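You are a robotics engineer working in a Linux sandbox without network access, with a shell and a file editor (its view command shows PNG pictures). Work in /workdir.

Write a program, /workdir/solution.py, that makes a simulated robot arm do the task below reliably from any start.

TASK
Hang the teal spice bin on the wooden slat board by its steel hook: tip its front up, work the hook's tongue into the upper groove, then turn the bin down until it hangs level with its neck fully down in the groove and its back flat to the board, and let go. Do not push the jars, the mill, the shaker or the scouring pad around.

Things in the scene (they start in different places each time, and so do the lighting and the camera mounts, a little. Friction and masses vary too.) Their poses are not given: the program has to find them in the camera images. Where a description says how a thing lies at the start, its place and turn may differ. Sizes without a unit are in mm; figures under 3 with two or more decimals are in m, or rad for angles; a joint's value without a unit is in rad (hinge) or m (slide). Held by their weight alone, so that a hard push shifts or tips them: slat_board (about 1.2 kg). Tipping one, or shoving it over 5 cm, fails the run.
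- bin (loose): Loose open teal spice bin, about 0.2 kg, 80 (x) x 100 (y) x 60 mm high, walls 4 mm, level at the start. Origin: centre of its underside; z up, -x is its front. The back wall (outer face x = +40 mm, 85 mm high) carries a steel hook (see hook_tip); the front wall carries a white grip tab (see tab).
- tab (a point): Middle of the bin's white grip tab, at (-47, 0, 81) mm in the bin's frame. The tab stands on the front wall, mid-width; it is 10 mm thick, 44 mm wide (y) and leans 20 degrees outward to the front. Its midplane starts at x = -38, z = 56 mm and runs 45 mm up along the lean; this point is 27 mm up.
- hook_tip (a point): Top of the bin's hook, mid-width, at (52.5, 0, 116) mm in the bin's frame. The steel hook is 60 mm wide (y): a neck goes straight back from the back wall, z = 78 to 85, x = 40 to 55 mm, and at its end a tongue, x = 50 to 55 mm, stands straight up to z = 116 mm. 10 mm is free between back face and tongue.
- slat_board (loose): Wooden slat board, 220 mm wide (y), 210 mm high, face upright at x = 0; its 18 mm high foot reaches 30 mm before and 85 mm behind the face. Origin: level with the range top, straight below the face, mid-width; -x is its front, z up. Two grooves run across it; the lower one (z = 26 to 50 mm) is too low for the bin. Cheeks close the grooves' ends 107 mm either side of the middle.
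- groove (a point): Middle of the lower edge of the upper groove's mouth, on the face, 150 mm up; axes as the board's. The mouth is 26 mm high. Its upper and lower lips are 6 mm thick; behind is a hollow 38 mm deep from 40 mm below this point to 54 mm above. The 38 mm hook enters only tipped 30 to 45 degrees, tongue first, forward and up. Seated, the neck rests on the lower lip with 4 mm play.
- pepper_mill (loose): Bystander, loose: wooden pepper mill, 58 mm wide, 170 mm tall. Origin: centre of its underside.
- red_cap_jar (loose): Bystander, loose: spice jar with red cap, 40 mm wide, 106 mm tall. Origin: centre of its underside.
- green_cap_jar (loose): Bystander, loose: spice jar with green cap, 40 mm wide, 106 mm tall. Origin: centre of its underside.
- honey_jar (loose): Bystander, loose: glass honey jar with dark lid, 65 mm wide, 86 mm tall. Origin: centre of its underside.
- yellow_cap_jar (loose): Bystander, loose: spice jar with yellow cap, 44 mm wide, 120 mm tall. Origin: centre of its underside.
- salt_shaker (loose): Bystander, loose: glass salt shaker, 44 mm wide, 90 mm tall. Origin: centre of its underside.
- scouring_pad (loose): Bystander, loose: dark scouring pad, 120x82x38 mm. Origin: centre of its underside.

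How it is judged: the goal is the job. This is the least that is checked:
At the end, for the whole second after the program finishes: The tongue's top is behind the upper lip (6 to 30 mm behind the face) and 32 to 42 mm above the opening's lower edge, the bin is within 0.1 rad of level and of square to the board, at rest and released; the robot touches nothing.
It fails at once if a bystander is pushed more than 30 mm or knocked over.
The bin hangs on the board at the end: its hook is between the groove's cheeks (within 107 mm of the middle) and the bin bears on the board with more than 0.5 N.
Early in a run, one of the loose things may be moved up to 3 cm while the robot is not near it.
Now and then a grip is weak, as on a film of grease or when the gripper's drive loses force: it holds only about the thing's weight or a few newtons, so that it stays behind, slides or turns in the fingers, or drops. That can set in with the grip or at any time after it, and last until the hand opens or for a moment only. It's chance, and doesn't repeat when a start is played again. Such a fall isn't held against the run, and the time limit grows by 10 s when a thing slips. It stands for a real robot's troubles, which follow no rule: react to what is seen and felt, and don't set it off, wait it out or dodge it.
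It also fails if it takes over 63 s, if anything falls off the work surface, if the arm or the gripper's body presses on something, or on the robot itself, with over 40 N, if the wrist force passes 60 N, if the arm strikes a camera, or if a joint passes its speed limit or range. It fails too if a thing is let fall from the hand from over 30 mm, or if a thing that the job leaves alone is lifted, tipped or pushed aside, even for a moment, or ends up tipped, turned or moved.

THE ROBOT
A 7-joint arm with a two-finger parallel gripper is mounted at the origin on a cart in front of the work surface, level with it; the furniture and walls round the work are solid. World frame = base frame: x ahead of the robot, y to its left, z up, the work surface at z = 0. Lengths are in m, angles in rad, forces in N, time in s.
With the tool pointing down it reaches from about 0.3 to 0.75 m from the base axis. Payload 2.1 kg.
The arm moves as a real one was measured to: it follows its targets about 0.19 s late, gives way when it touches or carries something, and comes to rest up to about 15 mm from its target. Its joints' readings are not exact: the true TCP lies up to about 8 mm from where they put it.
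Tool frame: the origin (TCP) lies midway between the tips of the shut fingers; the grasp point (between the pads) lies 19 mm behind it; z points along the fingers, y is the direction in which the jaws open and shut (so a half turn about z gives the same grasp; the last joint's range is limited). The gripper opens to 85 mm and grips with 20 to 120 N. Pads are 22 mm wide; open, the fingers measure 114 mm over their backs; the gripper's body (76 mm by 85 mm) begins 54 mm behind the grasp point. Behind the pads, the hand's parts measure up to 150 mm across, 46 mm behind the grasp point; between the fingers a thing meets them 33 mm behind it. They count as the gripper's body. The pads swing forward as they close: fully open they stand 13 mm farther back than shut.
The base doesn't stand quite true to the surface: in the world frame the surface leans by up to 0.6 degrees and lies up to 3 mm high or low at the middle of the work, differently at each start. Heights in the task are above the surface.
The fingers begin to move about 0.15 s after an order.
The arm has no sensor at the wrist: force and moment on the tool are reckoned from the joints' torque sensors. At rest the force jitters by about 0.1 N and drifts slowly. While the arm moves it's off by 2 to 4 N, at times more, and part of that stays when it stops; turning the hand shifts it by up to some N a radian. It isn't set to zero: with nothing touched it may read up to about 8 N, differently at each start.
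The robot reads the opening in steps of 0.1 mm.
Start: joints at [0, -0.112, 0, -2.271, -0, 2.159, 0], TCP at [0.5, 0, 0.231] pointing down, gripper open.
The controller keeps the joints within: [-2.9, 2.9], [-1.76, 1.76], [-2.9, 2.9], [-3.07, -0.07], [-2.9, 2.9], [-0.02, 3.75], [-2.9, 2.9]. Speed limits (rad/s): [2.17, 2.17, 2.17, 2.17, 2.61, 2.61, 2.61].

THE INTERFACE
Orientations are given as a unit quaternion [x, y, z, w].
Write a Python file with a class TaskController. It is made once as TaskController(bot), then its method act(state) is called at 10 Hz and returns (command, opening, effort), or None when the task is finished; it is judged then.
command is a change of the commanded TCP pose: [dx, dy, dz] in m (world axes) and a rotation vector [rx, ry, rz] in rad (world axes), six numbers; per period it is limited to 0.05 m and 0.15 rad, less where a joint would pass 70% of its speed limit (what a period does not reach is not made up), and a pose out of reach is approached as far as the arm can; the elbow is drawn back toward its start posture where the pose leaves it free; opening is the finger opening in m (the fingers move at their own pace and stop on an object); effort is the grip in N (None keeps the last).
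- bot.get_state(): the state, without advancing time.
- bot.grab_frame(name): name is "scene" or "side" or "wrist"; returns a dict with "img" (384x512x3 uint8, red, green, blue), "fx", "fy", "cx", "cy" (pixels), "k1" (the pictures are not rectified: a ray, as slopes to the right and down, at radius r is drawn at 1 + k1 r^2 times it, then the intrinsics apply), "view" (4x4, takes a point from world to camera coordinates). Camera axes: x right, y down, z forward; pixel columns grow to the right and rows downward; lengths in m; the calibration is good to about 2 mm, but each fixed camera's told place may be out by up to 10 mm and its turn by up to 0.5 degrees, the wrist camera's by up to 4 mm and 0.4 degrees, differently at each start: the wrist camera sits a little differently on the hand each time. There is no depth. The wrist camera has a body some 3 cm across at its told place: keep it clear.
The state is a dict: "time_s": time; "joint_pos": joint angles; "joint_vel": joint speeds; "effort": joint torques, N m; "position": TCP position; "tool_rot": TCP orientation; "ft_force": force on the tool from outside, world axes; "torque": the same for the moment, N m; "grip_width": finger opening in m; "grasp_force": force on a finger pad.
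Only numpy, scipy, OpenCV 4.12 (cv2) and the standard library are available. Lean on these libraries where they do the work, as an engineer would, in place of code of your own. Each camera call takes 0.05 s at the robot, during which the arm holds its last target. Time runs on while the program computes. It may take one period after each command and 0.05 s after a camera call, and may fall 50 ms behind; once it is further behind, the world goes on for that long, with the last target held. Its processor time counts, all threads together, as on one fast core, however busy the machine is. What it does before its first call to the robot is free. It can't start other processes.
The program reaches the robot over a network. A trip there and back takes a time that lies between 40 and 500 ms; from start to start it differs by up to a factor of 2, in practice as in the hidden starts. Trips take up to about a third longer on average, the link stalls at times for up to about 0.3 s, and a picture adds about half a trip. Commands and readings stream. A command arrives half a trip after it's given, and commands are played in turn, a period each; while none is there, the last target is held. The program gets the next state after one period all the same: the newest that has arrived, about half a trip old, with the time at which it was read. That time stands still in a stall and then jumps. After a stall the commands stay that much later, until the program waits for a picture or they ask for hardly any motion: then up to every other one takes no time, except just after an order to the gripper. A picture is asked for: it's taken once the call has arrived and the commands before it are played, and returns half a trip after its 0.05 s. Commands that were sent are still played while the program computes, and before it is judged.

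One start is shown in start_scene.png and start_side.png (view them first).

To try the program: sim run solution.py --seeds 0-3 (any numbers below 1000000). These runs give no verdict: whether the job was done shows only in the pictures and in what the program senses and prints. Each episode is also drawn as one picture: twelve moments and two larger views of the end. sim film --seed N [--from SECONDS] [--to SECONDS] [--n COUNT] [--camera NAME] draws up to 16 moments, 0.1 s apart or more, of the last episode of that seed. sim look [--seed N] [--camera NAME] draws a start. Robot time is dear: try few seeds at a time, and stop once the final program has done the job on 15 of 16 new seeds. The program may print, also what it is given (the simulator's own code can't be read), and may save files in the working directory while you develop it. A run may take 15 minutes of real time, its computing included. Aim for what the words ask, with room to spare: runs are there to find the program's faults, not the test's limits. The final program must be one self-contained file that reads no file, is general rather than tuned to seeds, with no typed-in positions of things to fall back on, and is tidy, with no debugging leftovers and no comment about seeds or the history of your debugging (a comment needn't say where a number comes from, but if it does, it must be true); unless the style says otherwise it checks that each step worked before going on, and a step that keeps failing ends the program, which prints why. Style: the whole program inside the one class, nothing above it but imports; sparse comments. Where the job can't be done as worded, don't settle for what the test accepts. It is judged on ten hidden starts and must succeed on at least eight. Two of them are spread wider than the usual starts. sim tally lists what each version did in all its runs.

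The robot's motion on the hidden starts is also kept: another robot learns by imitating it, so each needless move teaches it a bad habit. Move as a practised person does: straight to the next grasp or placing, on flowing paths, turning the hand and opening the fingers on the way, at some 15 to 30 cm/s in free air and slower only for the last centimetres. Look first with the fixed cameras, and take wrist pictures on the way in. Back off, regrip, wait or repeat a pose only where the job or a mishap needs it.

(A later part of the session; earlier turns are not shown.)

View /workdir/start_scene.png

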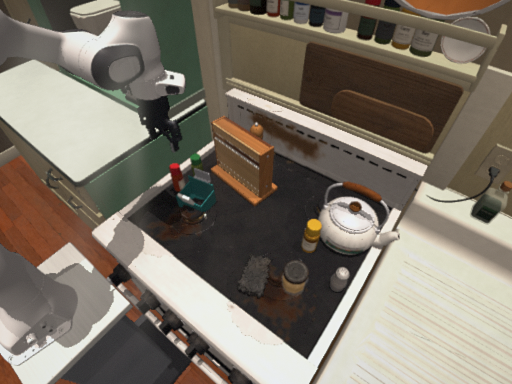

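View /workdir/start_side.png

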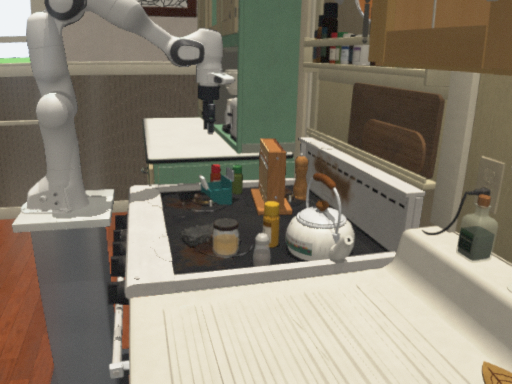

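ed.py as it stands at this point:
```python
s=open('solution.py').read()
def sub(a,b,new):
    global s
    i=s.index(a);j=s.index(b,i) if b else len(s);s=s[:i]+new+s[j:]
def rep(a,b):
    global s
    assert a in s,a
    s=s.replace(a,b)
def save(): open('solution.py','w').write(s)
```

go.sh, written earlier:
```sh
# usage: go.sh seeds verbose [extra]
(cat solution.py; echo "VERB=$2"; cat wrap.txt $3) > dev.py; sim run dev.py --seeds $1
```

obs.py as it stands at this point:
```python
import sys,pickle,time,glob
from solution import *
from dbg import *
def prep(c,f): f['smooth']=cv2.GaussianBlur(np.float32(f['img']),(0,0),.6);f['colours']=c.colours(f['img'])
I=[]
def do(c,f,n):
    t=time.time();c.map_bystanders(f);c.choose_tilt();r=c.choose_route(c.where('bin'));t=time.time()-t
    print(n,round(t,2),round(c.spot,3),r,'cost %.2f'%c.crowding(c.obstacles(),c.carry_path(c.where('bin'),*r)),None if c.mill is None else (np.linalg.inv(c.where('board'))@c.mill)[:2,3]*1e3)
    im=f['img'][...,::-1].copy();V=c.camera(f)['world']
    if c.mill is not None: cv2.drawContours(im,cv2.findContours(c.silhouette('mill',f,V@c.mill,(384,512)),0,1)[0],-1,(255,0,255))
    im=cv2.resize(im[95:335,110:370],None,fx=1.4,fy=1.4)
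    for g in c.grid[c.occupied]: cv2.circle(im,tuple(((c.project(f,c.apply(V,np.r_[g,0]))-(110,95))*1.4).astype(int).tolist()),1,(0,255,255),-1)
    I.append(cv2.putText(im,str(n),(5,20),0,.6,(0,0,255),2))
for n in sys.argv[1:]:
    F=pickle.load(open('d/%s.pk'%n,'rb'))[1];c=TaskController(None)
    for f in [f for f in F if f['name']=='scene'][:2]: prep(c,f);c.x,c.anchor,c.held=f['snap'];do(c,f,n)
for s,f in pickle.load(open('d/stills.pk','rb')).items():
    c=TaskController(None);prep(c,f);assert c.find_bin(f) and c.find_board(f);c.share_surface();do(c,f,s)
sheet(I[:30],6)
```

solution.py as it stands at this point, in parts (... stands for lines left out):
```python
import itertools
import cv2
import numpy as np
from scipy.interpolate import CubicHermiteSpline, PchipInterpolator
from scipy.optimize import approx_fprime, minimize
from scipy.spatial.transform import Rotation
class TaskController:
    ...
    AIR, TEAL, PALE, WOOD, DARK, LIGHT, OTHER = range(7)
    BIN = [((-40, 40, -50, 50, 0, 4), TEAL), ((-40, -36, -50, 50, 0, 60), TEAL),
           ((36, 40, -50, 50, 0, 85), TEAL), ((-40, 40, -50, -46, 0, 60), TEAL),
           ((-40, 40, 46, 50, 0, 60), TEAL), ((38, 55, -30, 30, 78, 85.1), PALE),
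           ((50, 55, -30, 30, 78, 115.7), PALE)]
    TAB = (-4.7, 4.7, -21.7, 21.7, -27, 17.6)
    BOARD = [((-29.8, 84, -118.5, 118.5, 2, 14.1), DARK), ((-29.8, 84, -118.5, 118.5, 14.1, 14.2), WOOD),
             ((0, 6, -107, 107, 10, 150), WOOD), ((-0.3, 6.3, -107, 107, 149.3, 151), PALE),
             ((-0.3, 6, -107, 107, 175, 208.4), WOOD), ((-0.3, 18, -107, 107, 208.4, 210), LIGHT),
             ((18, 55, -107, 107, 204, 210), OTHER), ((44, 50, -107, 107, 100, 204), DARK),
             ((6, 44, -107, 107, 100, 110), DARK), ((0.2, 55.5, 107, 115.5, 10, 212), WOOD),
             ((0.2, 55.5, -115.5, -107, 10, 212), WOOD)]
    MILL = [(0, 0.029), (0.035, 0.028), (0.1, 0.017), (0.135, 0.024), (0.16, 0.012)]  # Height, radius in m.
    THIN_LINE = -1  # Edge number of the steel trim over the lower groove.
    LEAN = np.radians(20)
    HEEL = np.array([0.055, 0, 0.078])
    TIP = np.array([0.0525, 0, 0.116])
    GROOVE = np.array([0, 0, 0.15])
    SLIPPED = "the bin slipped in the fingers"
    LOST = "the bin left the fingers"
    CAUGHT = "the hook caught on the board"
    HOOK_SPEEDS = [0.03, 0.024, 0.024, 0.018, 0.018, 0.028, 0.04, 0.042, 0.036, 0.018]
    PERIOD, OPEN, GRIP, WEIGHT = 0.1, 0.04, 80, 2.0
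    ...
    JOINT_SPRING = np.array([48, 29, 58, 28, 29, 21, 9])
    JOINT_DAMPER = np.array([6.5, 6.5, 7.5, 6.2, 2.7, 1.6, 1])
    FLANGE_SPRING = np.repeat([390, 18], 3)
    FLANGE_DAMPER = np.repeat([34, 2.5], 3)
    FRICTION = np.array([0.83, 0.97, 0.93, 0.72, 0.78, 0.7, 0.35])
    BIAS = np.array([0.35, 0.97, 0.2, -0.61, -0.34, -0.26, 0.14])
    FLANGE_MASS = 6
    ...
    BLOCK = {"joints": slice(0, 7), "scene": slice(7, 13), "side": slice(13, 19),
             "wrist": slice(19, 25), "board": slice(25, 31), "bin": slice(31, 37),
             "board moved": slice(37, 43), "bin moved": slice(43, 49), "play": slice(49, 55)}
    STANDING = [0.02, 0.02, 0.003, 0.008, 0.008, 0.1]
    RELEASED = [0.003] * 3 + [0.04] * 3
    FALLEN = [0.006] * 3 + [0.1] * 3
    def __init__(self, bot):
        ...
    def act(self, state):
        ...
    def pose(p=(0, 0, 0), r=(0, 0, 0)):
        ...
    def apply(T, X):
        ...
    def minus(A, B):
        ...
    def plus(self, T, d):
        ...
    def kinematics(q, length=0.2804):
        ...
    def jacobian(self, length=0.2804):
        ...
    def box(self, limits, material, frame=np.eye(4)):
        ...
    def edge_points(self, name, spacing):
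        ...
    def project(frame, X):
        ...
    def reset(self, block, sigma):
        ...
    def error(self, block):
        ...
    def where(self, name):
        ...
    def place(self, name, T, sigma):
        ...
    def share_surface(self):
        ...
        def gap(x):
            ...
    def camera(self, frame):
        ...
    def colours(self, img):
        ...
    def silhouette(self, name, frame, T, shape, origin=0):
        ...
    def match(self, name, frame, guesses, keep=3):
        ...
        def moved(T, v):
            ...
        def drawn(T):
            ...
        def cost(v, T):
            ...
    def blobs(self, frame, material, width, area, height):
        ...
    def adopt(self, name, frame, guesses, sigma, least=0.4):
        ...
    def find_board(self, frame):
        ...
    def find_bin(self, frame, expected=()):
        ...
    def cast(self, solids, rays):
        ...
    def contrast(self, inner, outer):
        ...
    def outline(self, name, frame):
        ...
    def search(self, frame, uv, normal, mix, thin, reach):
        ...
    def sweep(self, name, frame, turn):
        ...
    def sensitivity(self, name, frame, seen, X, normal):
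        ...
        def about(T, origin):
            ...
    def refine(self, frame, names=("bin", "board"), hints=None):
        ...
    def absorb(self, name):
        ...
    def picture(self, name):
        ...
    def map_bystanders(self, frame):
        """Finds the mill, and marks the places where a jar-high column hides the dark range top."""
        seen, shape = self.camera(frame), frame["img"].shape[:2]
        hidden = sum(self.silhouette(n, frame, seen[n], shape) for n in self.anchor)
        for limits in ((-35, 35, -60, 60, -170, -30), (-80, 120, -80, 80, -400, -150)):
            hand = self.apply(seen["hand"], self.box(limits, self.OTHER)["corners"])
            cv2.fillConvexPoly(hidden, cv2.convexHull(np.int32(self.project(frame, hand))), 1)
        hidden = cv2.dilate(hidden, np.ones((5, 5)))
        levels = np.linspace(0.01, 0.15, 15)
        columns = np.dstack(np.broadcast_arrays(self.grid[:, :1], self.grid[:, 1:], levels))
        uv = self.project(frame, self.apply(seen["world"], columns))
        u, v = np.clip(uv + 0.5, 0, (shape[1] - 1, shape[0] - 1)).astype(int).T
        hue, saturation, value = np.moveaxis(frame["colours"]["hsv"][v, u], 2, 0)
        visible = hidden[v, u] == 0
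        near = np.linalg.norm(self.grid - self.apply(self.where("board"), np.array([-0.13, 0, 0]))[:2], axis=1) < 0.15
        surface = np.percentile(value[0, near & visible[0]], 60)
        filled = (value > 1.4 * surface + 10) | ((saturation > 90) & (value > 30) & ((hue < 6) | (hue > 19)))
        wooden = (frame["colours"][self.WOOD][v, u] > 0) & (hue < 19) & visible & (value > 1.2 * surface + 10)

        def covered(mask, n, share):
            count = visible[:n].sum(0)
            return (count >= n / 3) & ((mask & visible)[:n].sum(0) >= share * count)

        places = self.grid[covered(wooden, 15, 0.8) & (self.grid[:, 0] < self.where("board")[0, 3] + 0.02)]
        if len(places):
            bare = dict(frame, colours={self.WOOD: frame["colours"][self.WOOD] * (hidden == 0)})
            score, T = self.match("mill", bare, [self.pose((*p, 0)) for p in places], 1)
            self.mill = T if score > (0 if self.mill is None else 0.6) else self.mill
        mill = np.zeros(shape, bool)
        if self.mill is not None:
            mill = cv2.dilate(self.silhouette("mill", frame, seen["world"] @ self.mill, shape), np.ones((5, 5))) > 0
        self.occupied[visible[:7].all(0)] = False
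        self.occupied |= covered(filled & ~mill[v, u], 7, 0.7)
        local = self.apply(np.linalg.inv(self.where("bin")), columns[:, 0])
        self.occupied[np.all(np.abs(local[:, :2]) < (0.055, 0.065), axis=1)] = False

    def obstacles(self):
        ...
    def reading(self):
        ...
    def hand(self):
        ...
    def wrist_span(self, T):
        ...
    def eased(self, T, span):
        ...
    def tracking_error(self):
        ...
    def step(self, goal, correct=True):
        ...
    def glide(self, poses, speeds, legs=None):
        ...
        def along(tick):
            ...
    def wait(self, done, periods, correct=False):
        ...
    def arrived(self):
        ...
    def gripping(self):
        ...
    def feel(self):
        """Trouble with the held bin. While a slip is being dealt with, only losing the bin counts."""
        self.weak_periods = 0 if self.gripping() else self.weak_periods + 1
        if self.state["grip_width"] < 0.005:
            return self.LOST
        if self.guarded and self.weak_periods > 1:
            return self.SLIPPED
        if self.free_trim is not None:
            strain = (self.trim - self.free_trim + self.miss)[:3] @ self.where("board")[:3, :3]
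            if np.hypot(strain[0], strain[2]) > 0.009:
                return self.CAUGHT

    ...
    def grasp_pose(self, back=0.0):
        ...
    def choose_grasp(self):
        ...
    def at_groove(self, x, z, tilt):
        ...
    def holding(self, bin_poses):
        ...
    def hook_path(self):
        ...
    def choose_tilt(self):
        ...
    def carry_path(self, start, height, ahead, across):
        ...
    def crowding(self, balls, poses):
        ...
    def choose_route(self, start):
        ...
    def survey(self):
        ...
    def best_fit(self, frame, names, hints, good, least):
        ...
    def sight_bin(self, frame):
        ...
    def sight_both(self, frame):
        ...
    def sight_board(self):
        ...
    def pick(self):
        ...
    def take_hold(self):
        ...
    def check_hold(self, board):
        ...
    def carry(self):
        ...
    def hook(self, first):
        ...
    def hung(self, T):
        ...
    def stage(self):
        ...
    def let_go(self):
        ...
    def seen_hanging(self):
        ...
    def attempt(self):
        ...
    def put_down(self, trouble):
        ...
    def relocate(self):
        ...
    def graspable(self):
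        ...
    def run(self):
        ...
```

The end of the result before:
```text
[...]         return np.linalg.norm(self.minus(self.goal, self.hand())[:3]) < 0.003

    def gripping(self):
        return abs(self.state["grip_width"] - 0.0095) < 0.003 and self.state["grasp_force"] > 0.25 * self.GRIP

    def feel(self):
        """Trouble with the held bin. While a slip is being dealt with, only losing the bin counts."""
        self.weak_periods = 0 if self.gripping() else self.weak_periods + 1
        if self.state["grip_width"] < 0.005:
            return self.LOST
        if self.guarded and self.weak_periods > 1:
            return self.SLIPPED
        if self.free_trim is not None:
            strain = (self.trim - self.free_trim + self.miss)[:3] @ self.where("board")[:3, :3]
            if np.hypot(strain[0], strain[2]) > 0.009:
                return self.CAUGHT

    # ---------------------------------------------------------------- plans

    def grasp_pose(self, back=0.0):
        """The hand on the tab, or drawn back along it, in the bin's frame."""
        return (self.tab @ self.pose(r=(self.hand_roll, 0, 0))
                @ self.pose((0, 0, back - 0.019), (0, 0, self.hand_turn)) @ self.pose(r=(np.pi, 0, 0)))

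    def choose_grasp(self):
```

```bash
cd /workdir && cat rep.py; cat t7.py; export OMP_NUM_THREADS=1; python3 rep.py r56733 7 16 2
```

```text
import sys,pickle
from solution import *
from dbg import *
log,F,ev,hts=pickle.load(open('d/%s.pk'%sys.argv[1],'rb'));c=TaskController(None);I=[]
t0,t1,stp=map(float,sys.argv[2:5])
for l in log[::int(stp)]:
    st=l['st']
    if t0<=st['time_s']<=t1:print('%.1f'%st['time_s'],'H'*l['hook'],l['heel'],'miss',l['miss'][:3]*1e3,'trim',l['trim'][:3]*1e3,'F',st['ft_force'],'%.1f %.0f'%(st['grip_width']*1e3,st['grasp_force']))
for f in F:
    if 'snap' in f and t0<=f['st']['time_s']<=t1:
        f['smooth']=cv2.GaussianBlur(np.float32(f['img']),(0,0),.6);c.x,c.anchor,c.held=f['snap'];I.append(cv2.putText(draw(c,f,1.25),'%.1f'%f['st']['time_s'],(5,25),0,.8,(0,255,255),2))
sheet(I)
from dyn import *
from path import clr
from solution import TaskController as C
import itertools,sys
np.set_printoptions(precision=2)
Pf=np.load('P.npy')
def trial(a):
    r,az,dl,seed=a
    rg=np.random.default_rng(seed);P=Pf.copy();P[14:21]=C.FRICTION*rg.uniform(.85,1.15,7);P[21:28]=C.BIAS+rg.normal(0,.1,7);P[39]+=rg.uniform(-.02,.06)
    c=C(None);q=Q0.copy()[None];v=q*0;Cm=fk(Q0,L)[0];qs=[Q0];c.command=c.goal=Cm.copy();c.trail=[Cm.copy()]*8
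    c.place('board',c.pose((rg.uniform(.61,.74),rg.uniform(-.25,-.1),0),(0,0,rg.uniform(-.25,.25))),np.ones(6));S=c.pose((r*np.cos(az),r*np.sin(az),0),(0,0,dl));c.place('bin',S,np.ones(6));c.state=dict(joint_pos=Q0,time_s=-1);import time;t0=time.process_time();c.choose_grasp();t0=time.process_time()-t0;c.choose_tilt();ph=[0]
    def run():
        yield from c.glide([c.eased(S@c.grasp_pose(b),.234) for b in(.115,.06,.035,0)],[.19,.13,.09,.05]);yield from c.wait(c.arrived,6,True)
        ph[0]=1;yield c.step(c.goal);ph[0]=2;c.held=True;c.load=2;c.place('bin',np.linalg.inv(c.grasp_pose()),np.ones(6))
        yield from c.glide(c.holding(c.carry_path(S,.1,0)),[.07,.17,.16,.075]);yield from c.wait(c.arrived,3,True)
        for i in range(2): c.trail.append(c.trail[-1]);yield np.zeros(6),0,0
        ph[0]=3
        yield from c.glide(c.holding(c.hook_path()[1:]),c.HOOK_SPEEDS[1:])
    c.steps=run();k=0;O=[];Q=[]
    while 1:
        T,J=fk(q[0],L);r=c.act(dict(time_s=k*.1,joint_pos=q[0],position=T[:3,3],tool_rot=Rot.from_matrix(T[:3,:3]).as_quat()));Q.append(q[0])
        if r is None:break
        if ph[0]==1: ge=np.linalg.norm(diff(T,S@c.grasp_pose()).reshape(2,3),axis=1)*[1e3,57]
        if ph[0]==3:
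            B=np.linalg.inv(c.where('board'))@T@c.where('bin');h=(c.apply(B,c.HEEL)-c.GROOVE)*1e3;an=np.degrees(diff(B,np.eye(4))[3:]);O.append((an[1],clr(h[0],h[2],an[1]),abs(an[0])))
        Cm=c.plus(Cm,r[0]);qs.append(ikstep(qs[-1],Cm,.05));M,Jf,g=mass(q[0]);dq=np.diff(qs,axis=0)
        lev=T[:3,:3]@c.apply(c.where('bin'),np.array([.01,0,.04]));ext=-J.T@np.r_[0,0,1,lev[1],-lev[0],0]*2*c.held
        for i in range(5): q,v,e=step(q,v,Q0+np.clip((k*.1+i*.02+.01-np.arange(k+1)*.1-P[39])/.1,0,1)@dq,M,Jf,P[None],.02,ext)
        k+=1
        if len(sys.argv)>1 and 14<k<60: print(k,ph,qs[-1],'room %.2f side %.2f'%(c.side_room(c.command),c.command[:3,2]@c.posture(c.command)[1]),c.miss[:3]*1e3,c.trim[:3]*1e3)
    O=np.array(O);Q=np.array(Q)
    return a[:3],round(t0,2),round(c.hand_turn),'roll %3.0f tilt %.0f'%(c.hand_roll*57.3,c.tilt*57.3),'grasp',ge,'clr %.1f rollerr %.1f'%(O[O[:,0]>15,1].min(),O[:,2].max()),'q4',Q[:,3].min().round(2),Q[:,3].max().round(2),'|q3,5,7|',abs(Q).max(0)[[2,4,6]],'dq',abs(dq).max(0)[[0,2,3,4]]
if len(sys.argv)>1: print(trial(eval(sys.argv[1])));sys.exit()
from multiprocessing import Pool
for r in Pool(4).map(trial,[(*x,i) for i,x in enumerate(itertools.product((.42,.45,.475,.5,.525,.55,.6),(-.3,),(-.7,-.4,-.15,.55)))]):print(*r)
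7.1  [-61.6 -11.8  22.4  -0.2   1.8  -2. ] miss [-1.2  3.7  6.9] trim [-0.2  1.4  0.1] F [ 0.8 -1.8  1. ] 9.0 79
7.3  [-60.3  -6.2  23.   -0.    3.1  -0.5] miss [0.5 0.5 4.7] trim [-0.2  1.6  0.5] F [-2.3 -2.7 -1.8] 9.0 79
7.5  [-52.6   1.7  23.1   0.3   9.6   0.6] miss [-0.4 -4.8 -3.3] trim [-0.1  1.3  0.4] F [-0.6 -2.9  0.1] 9.0 79
7.7  [-50.    3.6  14.8   0.5  19.3   0.8] miss [ 1.2 -5.7 -6.5] trim [-0.1  0.9 -0. ] F [-1.7 -2.3 -2. ] 9.0 79
7.9  [-47.3   2.    3.6   0.6  30.    0.7] miss [ 1.8 -2.9 -7.1] trim [ 0.2  0.4 -0.7] F [-1.  -2.9 -1.6] 9.0 79
8.1  [-43.8   1.6  -9.6   0.5  39.    0.5] miss [-0.3 -1.1 -3.4] trim [ 0.3 -0.  -1.8] F [ 0.2 -3.  -0.6] 9.0 79
8.6 H [-38.8  -0.1 -24.5   0.2  44.    0.3] miss [-3.   1.2  4.4] trim [-0.1  0.1 -1.2] F [ 0.1 -2.5 -0.7] 9.0 79
8.8 H [-38.5  -0.2 -23.5   0.2  44.    0.2] miss [-1.1  0.   5. ] trim [-0.7  0.3 -0.1] F [ 0.2 -2.8 -1.1] 9.0 79
9.0 H [-36.   -0.6 -21.4   0.1  43.5   0.2] miss [-0.5  0.4  4.1] trim [-0.9  0.4  1. ] F [ 0.  -2.9 -1.7] 9.0 79
9.2 H [-29.7  -0.8 -15.2  -0.1  42.8   0. ] miss [0.2 0.6 0.4] trim [-0.9  0.6  1.4] F [ 0.  -3.2 -1.5] 9.0 79
9.4 H [-24.3  -0.5 -10.4  -0.2  42.5  -0. ] miss [ 1.3  0.1 -2.1] trim [-0.6  0.6  0.9] F [-0.8 -3.  -2.1] 9.0 79
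9.6 H [-20.4  -0.4  -8.6  -0.1  42.6   0. ] miss [ 1.5  0.2 -2. ] trim [-0.1  0.7  0.3] F [-0.9 -2.5 -2.2] 9.0 79
9.8 H [-16.5  -0.4  -7.1  -0.1  42.6   0.1] miss [ 1.5  0.2 -1.6] trim [ 0.3  0.7 -0.2] F [-1.6 -2.8 -2.2] 9.0 79
10.0 H [-12.8  -0.4  -5.6  -0.1  42.8   0.1] miss [ 1.2  0.3 -0.7] trim [ 0.7  0.8 -0.5] F [-1.3 -2.6 -1.5] 9.0 79
10.2 H [-9.7 -0.4 -4.2 -0.1 42.9  0. ] miss [0.6 0.3 0.1] trim [ 0.9  0.9 -0.5] F [-1.  -1.  -1.2] 9.0 79
10.4 H [-7.2 -0.5 -2.  -0.1 43.   0.1] miss [0.2 0.5 0.4] trim [ 1.   1.  -0.4] F [-1.  -1.4 -2.1] 9.0 79
10.6 H [-5.  -0.5  0.3 -0.1 43.   0.1] miss [0.2 0.6 0.5] trim [ 1.   1.2 -0.3] F [-0.6 -1.8 -2.2] 9.0 79
10.8 H [-2.6 -0.4  2.8 -0.1 42.9  0.1] miss [ 0.3  0.5 -0.2] trim [ 1.1  1.3 -0.2] F [-0.6 -2.  -2.4] 9.0 79
11.0 H [ 2.9 -1.   2.7 -0.2 41.7 -0. ] miss [-2.   1.3  0.6] trim [ 0.8  1.6 -0.1] F [-1.5 -2.3 -0.9] 9.0 79
11.2 H [ 5.8 -0.4  2.6 -0.3 39.6 -0.2] miss [-3.6  0.6  1.4] trim [-0.1  1.9  0.2] F [-0.9 -3.4 -0.2] 9.0 79
11.4 H [ 7.3  0.6  3.9 -0.3 37.2 -0.3] miss [-3.6 -0.5  0.7] trim [-1.   1.8  0.4] F [ 0.3 -4.9 -0.3] 9.0 79
11.6 H [ 7.9  0.6  4.8 -0.1 34.4 -0.2] miss [-2.4 -0.6  0.2] trim [-1.6  1.6  0.5] F [ 0.7 -3.7  0.4] 9.0 79
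11.8 H [ 8.5  0.4  5.3 -0.  31.2 -0.2] miss [-1.2 -0.4 -0.2] trim [-1.9  1.5  0.5] F [ 2.  -3.7  0. ] 9.0 79
12.0 H [ 9.3  0.7  5.3  0.2 27.1 -0.1] miss [-0.3 -0.7 -0.2] trim [-2.   1.4  0.4] F [ 0.7 -3.9  0.6] 9.0 79
12.2 H [ 9.3  1.4  5.4  0.3 22.9  0. ] miss [ 0.9 -1.5 -0.3] trim [-1.9  1.1  0.4] F [ 0.6 -4.2  1.5] 9.0 79
12.4 H [ 9.5  2.   5.7  0.3 19.2  0.1] miss [ 1.6 -2.2 -0.4] trim [-1.5  0.7  0.3] F [ 0.5 -2.   1.6] 9.0 79
12.6 H [10.1  2.2  5.7  0.3 15.4  0.1] miss [ 1.5 -2.3 -0.4] trim [-1.2  0.2  0.2] F [ 0.9 -3.4  1.8] 9.0 79
12.8 H [10.7  2.3  5.6  0.3 11.8  0.1] miss [ 1.3 -2.4 -0.3] trim [-0.9 -0.3  0.1] F [ 1.2 -3.3 -0.2] 9.0 79
13.0 H [11.6  2.5  5.3  0.3  7.9  0.1] miss [ 0.8 -2.5 -0.2] trim [-0.7 -0.9  0.1] F [-0.  -3.1  1.5] 9.0 79
13.2 H [10.9  2.4  4.4  0.4  4.4  0.1] miss [ 1.9 -2.6  0. ] trim [-0.3 -1.6  0.1] F [-0.  -3.1  1.4] 9.0 79
13.4 H [10.6  1.9  3.6  0.2  2.   0.1] miss [ 3.2 -2.3  0.8] trim [ 0.5 -2.3  0.3] F [-1.9 -2.8  0.7] 9.0 79
13.6  [10.9  1.2  3.2  0.   0.3  0.1] miss [ 3.9 -1.8  0.3] trim [ 0.5 -2.3  0.3] F [-2.1 -2.1  0.9] 9.0 79
13.8  [11.7  0.2  2.1 -0.2 -0.1  0. ] miss [ 3.8 -0.8 -0.6] trim [ 0.5 -2.3  0.3] F [-2.2 -2.1  1.3] 9.0 79
14.0  [13.8 -1.1  0.6 -0.1 -0.1 -0. ] miss [ 3.8 -0.8 -1. ] trim [ 0.5 -2.3  0.3] F [-2.9 -1.7  2.8] 9.0 79
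14.5  [13.8 -1.1  0.6 -0.1 -0.1 -0. ] miss [ 3.1 -0.7 -3.4] trim [ 0.5 -2.3  0.3] F [-3.4 -1.9  4.1] 9.0 80
14.7  [13.8 -1.1  0.6 -0.1 -0.1 -0. ] miss [ 3.1 -0.8 -3.1] trim [ 0.9 -2.4 -0.1] F [-1.1 -2.8  1.4] 24.9 0
14.9  [13.8 -1.1  0.6 -0.1 -0.1 -0. ] miss [ 1.9 -1.   0.7] trim [ 1.2 -2.5 -0.1] F [-0.6 -3.1  1.4] 40.0 0
15.1  [13.8 -1.1  0.6 -0.1 -0.1 -0. ] miss [0.6 1.  0.4] trim [ 1.3 -2.5 -0. ] F [ 0.3 -2.4 -1.2] 40.0 0
15.3  [13.8 -1.1  0.6 -0.1 -0.1 -0. ] miss [-4.   3.5 -0.7] trim [ 0.6 -1.9 -0.1] F [ 0.4 -2.5 -0.4] 40.0 0
15.5  [12.  -1.8 -0.  -0.1 -1.9  0.1] miss [-4.2  3.6 -1.3] trim [ 0.6 -1.9 -0.1] F [ 1.1 -2.8  2. ] 40.0 0
```

```bash
cd /workdir && export OMP_NUM_THREADS=1 && python3 - <<'E'
from ed import *
rep("np.hypot(strain[0], strain[2]) > 0.009","np.hypot(strain[0], strain[2]) > 0.012")
rep("""        self.occupied |= covered(filled & ~mill[v, u], 7, 0.7)
""","""        jars = np.uint8(covered(filled & ~mill[v, u], 7, 0.7)).reshape(56, 121)
        self.occupied |= (jars * cv2.boxFilter(jars, -1, (3, 3), normalize=False)).ravel() > 3
""")
save()
E
python3 obs.py r56666
```

View /workdir/t.png

```text
r56666 0.04 -0.069 (0.2, 0, 0) cost 0.78 [-109.5   11.2]
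r56666 0.05 -0.069 (0.2, 0, 0) cost 0.58 [-117.3   15.7]
4 0.04 -0.069 (0.2, 0, 0) cost 0.54 [-108.1   15.6]
5 0.04 0.0 (0.1, 0.3, 0.3) cost 0.00 [-48.9 275.2]
6 0.04 0.0 (0.1, 0.3, 0.3) cost 0.08 [-23.2 241.3]
7 0.04 0.0 (0.1, 0.3, 0.3) cost 0.00 [ 21.9 246.7]
8 0.04 0.0 (0.1, 0.3, 0.3) cost 0.00 [-17.8 188.9]
9 0.04 0.0 (0.1, 0.3, 0.3) cost 0.00 [-32.2 236.6]
10 0.05 -0.011 (0.1, 0.3, 0.3) cost 0.00 [-86.2 102. ]
11 0.03 0.0 (0.1, 0.3, 0.3) cost 0.00 None
12 0.04 0.0 (0.1, 0.3, 0.3) cost 0.00 [-17.  206.1]
13 0.04 0.0 (0.1, 0.3, 0.3) cost 0.00 [-17.8 207.6]
14 0.04 0.0 (0.1, 0.3, 0.3) cost 0.00 [-11.6 189.1]
15 0.04 0.0 (0.1, 0.3, 0.3) cost 0.00 [ 10.5 262.3]
16 0.05 0.0 (0.1, 0.3, 0.3) cost 0.00 [-71.  167.7]
17 0.04 0.0 (0.1, 0.3, 0.3) cost 0.00 [ 16.3 266.1]
18 0.05 0.0 (0.1, 0.3, 0.3) cost 0.00 [ 34.6 250.4]
19 0.04 0.0 (0.1, 0.3, 0.3) cost 0.00 [-49.  206.8]
20 0.05 0.0 (0.1, 0.3, 0.3) cost 0.00 None
21 0.04 0.0 (0.1, 0.3, 0.3) cost 0.00 [ 26.5 200.7]
22 0.04 0.0 (0.1, 0.3, 0.3) cost 0.00 [-20.1 192.1]
23 0.05 0.0 (0.1, 0.3, 0.3) cost 0.00 [-79.5 180.2]
24 0.04 0.0 (0.1, 0.3, 0.3) cost 0.03 [ 46.8 261.1]
25 0.05 0.0 (0.1, 0.2, 0.9) cost 0.25 [  7.5 192.4]
26 0.04 0.0 (0.1, 0.3, 0.3) cost 0.00 None
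27 0.04 0.0 (0.1, 0.3, 0.3) cost 0.00 [-71.3 218.2]
28 0.04 0.0 (0.1, 0.3, 0.3) cost 0.05 [-23.3 251.9]
29 0.04 0.0 (0.1, 0.3, 0.3) cost 0.00 [ -4.5 207.2]
30 0.04 0.0 (0.1, 0.3, 0.3) cost 0.00 [  4.  189.4]
31 0.04 0.0 (0.1, 0.3, 0.3) cost 0.00 [  4.8 215.4]
32 0.04 -0.011 (0.1, 0.2, 0.9) cost 0.01 [-48.9 212.7]
33 0.05 -0.069 (0.1, 0.3, 0.3) cost 0.00 [-56.8 179.3]
```

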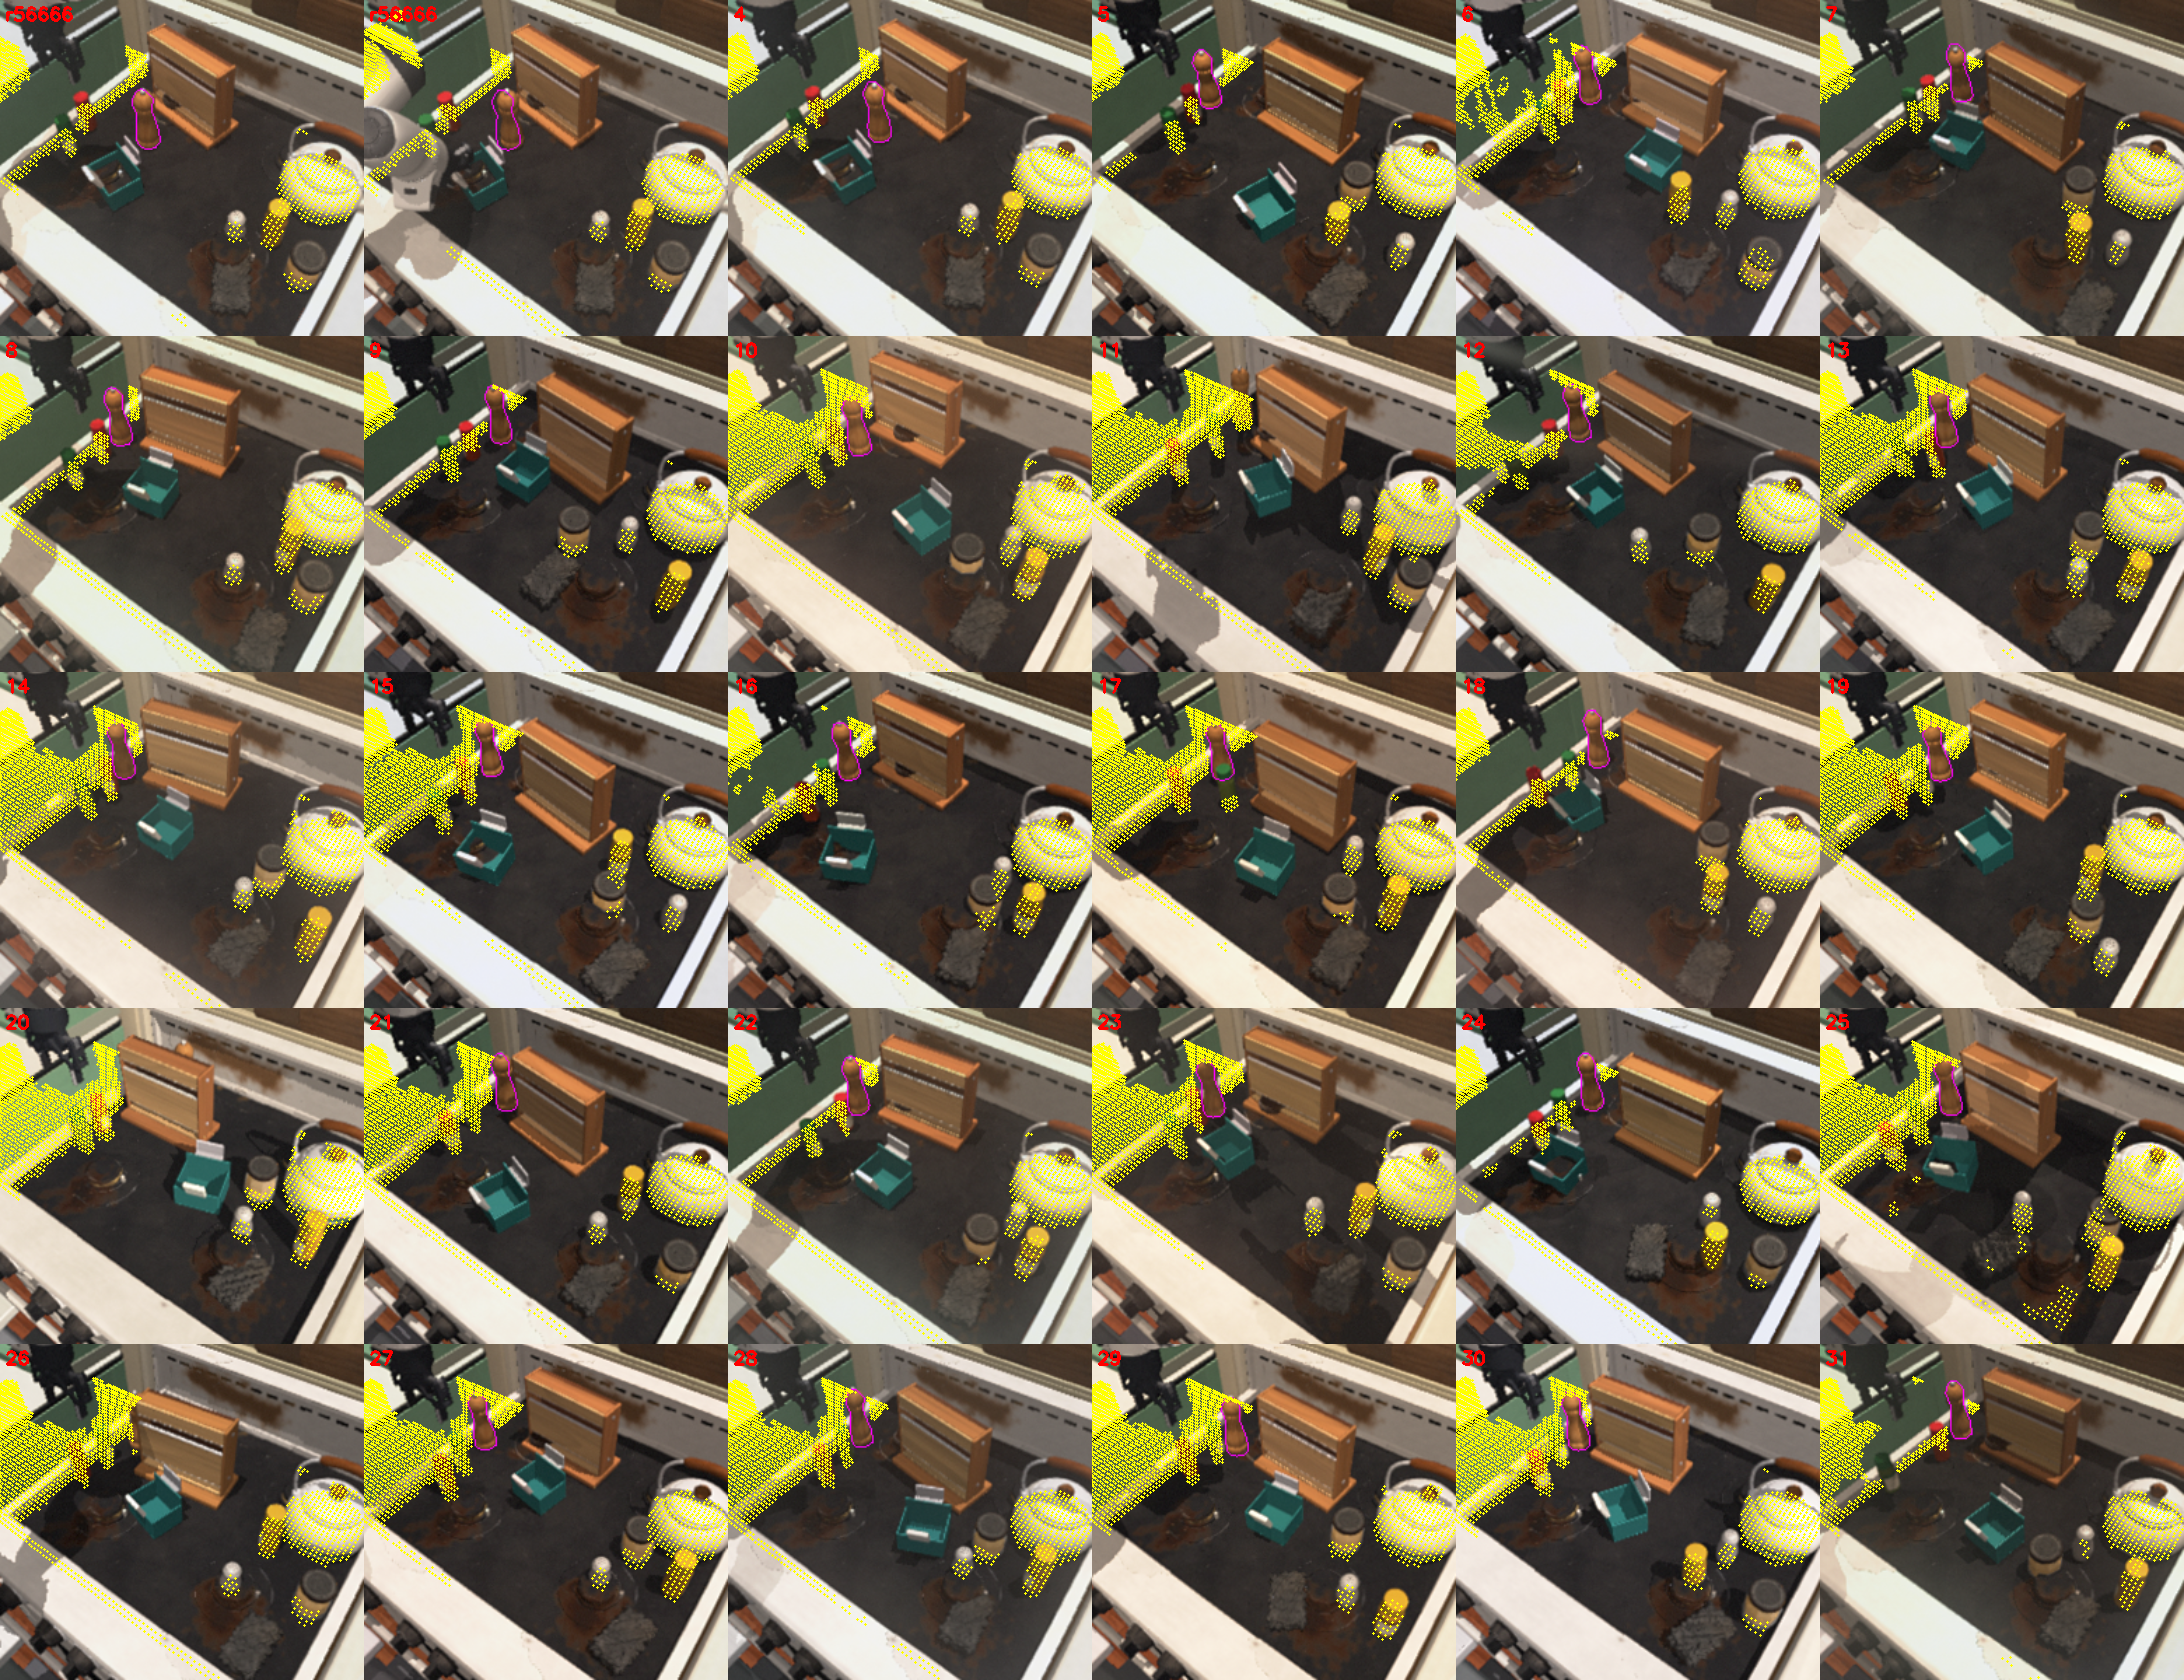

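```bash
cd /workdir && export OMP_NUM_THREADS=1 && sed 's/sheet(I\[:30\],6)/sheet([cv2.resize(i,None,fx=2,fy=2) for i in I[-2:]],2)/' obs.py > obs2.py && python3 obs2.py | tail -2; sh go.sh 4 1
```

View /workdir/t.png

```text
32 0.04 -0.011 (0.1, 0.2, 0.9) cost 0.01 [-48.9 212.7]
33 0.06 -0.069 (0.1, 0.3, 0.3) cost 0.00 [-56.8 179.3]
seed 4: stopped at 17.53 s: the program stopped with an error, or used up its computing time (17.53 s, 0.23 s of it while the program computed)
  peaks (forces smoothed over 0.04 s; joint_speed as a share of its limit): {'wrist_N': 4.02, 'joint_speed': 0.57}
  printed:
    Traceback (most recent call last):
      File "/workdir/dev.py", line 939, in act
        pickle.dump((s.log, s.F, s.ev, s.heights), open('/workdir/d/%s.pk' % n, 'wb'))
                                       ^^^^^^^^^
    AttributeError: 'TaskController' object has no attribute 'heights'
    0.2 scene {'bin': 0.89} heel [0. 0. 0. 0. 0. 0.] 
    0.2 scene {'bin': 0.89} heel [0. 0. 0. 0. 0. 0.] 
    0.2 scene {'board': 0.88} heel [-196.   -55.7  -71.     0.    -0.2   -8.7] 
    0.2 scene {'board': 0.89} heel [-195.6  -55.5  -71.7    0.1   -0.4   -8.7] 
    0.5 wrist {'bin': 0.24} heel [-192.   -51.3  -77.1   -1.2   -0.6   -9.1] 
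    0.5 wrist {'bin': 0.74} heel [-194.6  -54.3  -73.5   -0.2   -0.7   -8.8] 
    3.0 wrist {'bin': 0.84} heel [-194.7  -54.5  -73.1   -0.5   -0.8   -9. ] 
    3.6 wrist {'bin': 0.84} heel [-194.5  -54.3  -73.4   -0.5   -0.7   -9. ] 
    5.5 scene {'board': 0.89} heel [-194.5  -54.4  -73.7   -0.5   -0.8   -9. ] 
    5.9 wrist {'bin': 0.85} heel [-193.8  -55.3  -72.7   -0.7   -1.2   -9.1] 
    6.4 wrist {'bin': 0.9} heel [-189.7  -54.5  -53.    -1.2   -0.5   -8.7] slip [ 0.   0.1  0.   0.1 -0.  -0. ]
    8.5 wrist {'bin': 1.0, 'board': 0.82} heel [-54.3 -72.3 120.2  -0.3   1.5   1. ] slip [ 0.3 -0.3 -0.2 -0.3 -0.1 -0. ]
    10.3 wrist {'bin': 1.0, 'board': 1.0} heel [-38.6 -69.  -23.8   0.7  43.   -0.2] slip [ 0.1 -0.5 -1.5 -0.4 -0.1  0. ]
    15.8 wrist {'bin': 1.0, 'board': 0.84} heel [ 12.9 -71.   -1.   -0.2  -0.5  -0. ] slip [ 0.1 -0.4 -1.7 -0.5 -0.2 -0. ]
    17.5 wrist {'bin': 0.91, 'board': 0.88} heel [ 12.2 -72.6  -0.1  -0.8  -1.7  -1. ] 
    The bin hangs on the board.
seed 4 drawn, picture: /workdir/pics/film_19_4.png
1 run
```

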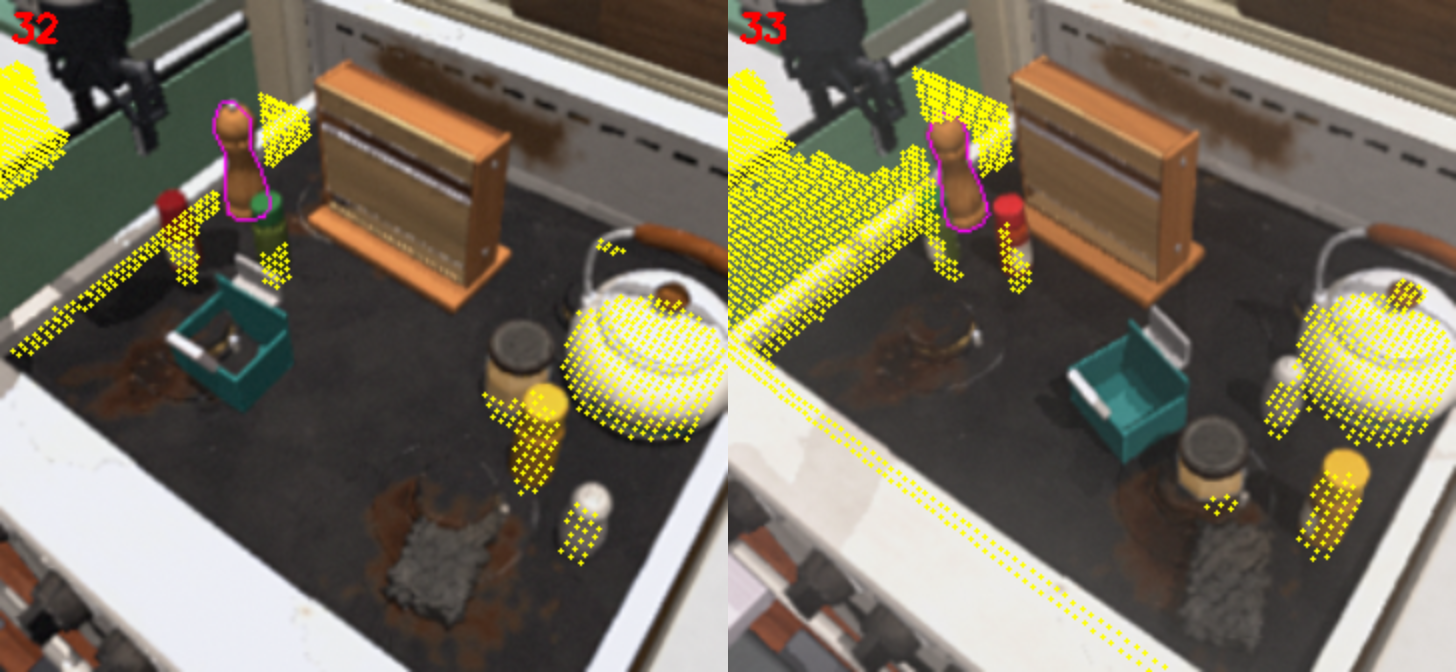

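```bash
cd /workdir && sed -i 's/s.heights/s.occupied/' wrap.txt; sim tally | tail -2
```

View /workdir/pics/film_19_4.png

```text
version 7, dev.py: 1 runs, on seeds 4; peak wrist force 4 N, highest fall 0 mm, largest shift of a thing to be left alone 1 mm
The program as it stands hasn't run.
```

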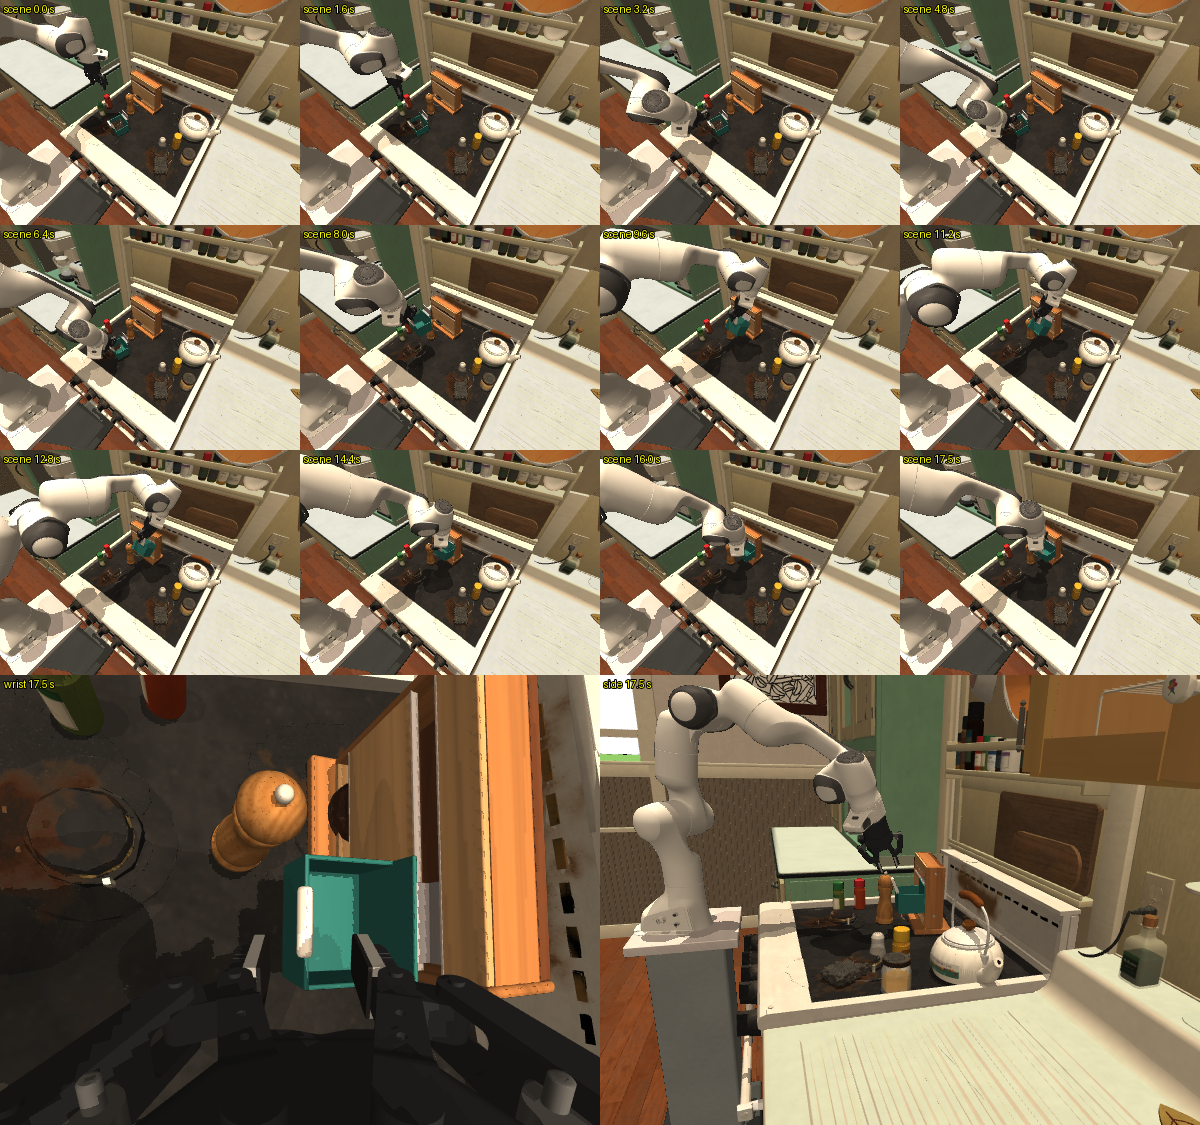

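```bash
cd /workdir && cat > mkf.py <<'E'
import sys
cond,width,dur,mask=sys.argv[1:5]
open('f.txt','w').write(f'''
    fs = 0; fn = 0
    def fault(s, r):
        h = s.heel()
        if s.fs == 0 and s.opening == 0 and ({cond}): s.fs = 1; print('FAULT', s.state['time_s'], h)
        if s.fs == 1:
            s.fn += 1
            if s.opening > 0 or s.fn > {dur} + 6: s.fs = 2
            elif s.fn <= {dur}: return r[0], {width}, r[2]
        return r
    def gripping(s):
        if {mask} and s.fs == 1: return True
        return super().gripping()
''')
E
python3 mkf.py "s.held and h[2]>-20" 0.0115 999 0; sh go.sh 10 1 f.txt
```

```text
seed 10: ran (6.5 s, 0.17 s of it while the program computed)
  peaks (forces smoothed over 0.04 s; joint_speed as a share of its limit): {'wrist_N': 1.79, 'joint_speed': 0.31}
  printed:
    0.2 scene {'bin': 1.0} heel [0. 0. 0. 0. 0. 0.] 
    0.2 scene {'bin': 1.0} heel [0. 0. 0. 0. 0. 0.] 
    0.2 scene {'board': 0.7} heel [-155.2 -206.4  -70.8   -0.2   -0.1  -15.5] 
    0.2 scene {'board': 0.71} heel [-155.2 -205.8  -71.5   -0.3   -0.3  -15.7] 
    0.6 wrist {'bin': 0.99} heel [-154.7 -205.4  -71.8   -0.1   -0.5  -15.4] 
    3.0 wrist {'bin': 0.97} heel [-154.3 -205.2  -72.1   -0.2   -0.5  -15.5] 
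    3.7 wrist {'bin': 0.98} heel [-154.4 -205.2  -72.    -0.2   -0.5  -15.5] 
    5.1 scene {'board': 0.79} heel [-137.9 -215.2  -72.5   -0.3   -0.4  -15.1] 
    Traceback (most recent call last):
      File "/workdir/dev.py", line 932, in act
        try: r = super().act(st)
                 ~~~~~~~~~~~^^^^
      File "/workdir/dev.py", line 93, in act
        return next(self.steps, None)
      File "/workdir/dev.py", line 894, in run
        if not (trouble := (yield from self.attempt())):
                            ^^^^^^^^^^^^^^^^^^^^^^^^^
      File "/workdir/dev.py", line 844, in attempt
        if trouble := (yield from self.pick()):
                       ^^^^^^^^^^^^^^^^^^^^^^
      File "/workdir/dev.py", line 747, in pick
        self.map_bystanders(self.sight_board())
        ~~~~~~~~~~~~~~~~~~~^^^^^^^^^^^^^^^^^^^^
      File "/workdir/dev.py", line 480, in map_bystanders
        surface = np.percentile(value[0, near & visible[0]], 60)
    IndexError: index 0 is out of bounds for axis 0 with size 0
    
    r56671 end [-137.9 -215.2  -72.5   -0.3   -0.4  -15.1] tilt 39 turn -90 roll 0 spot 0.0 None board [ 718.2 -104.4    2.1]
    cam [-1.9  0.6  0.4 -2.9  0.  -1.8] joints [ 0.6  0.6  1.5 -1.9  3.5 -6.3  3.6]
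seed 10 drawn, picture: /workdir/pics/film_20_10.png
1 run
```

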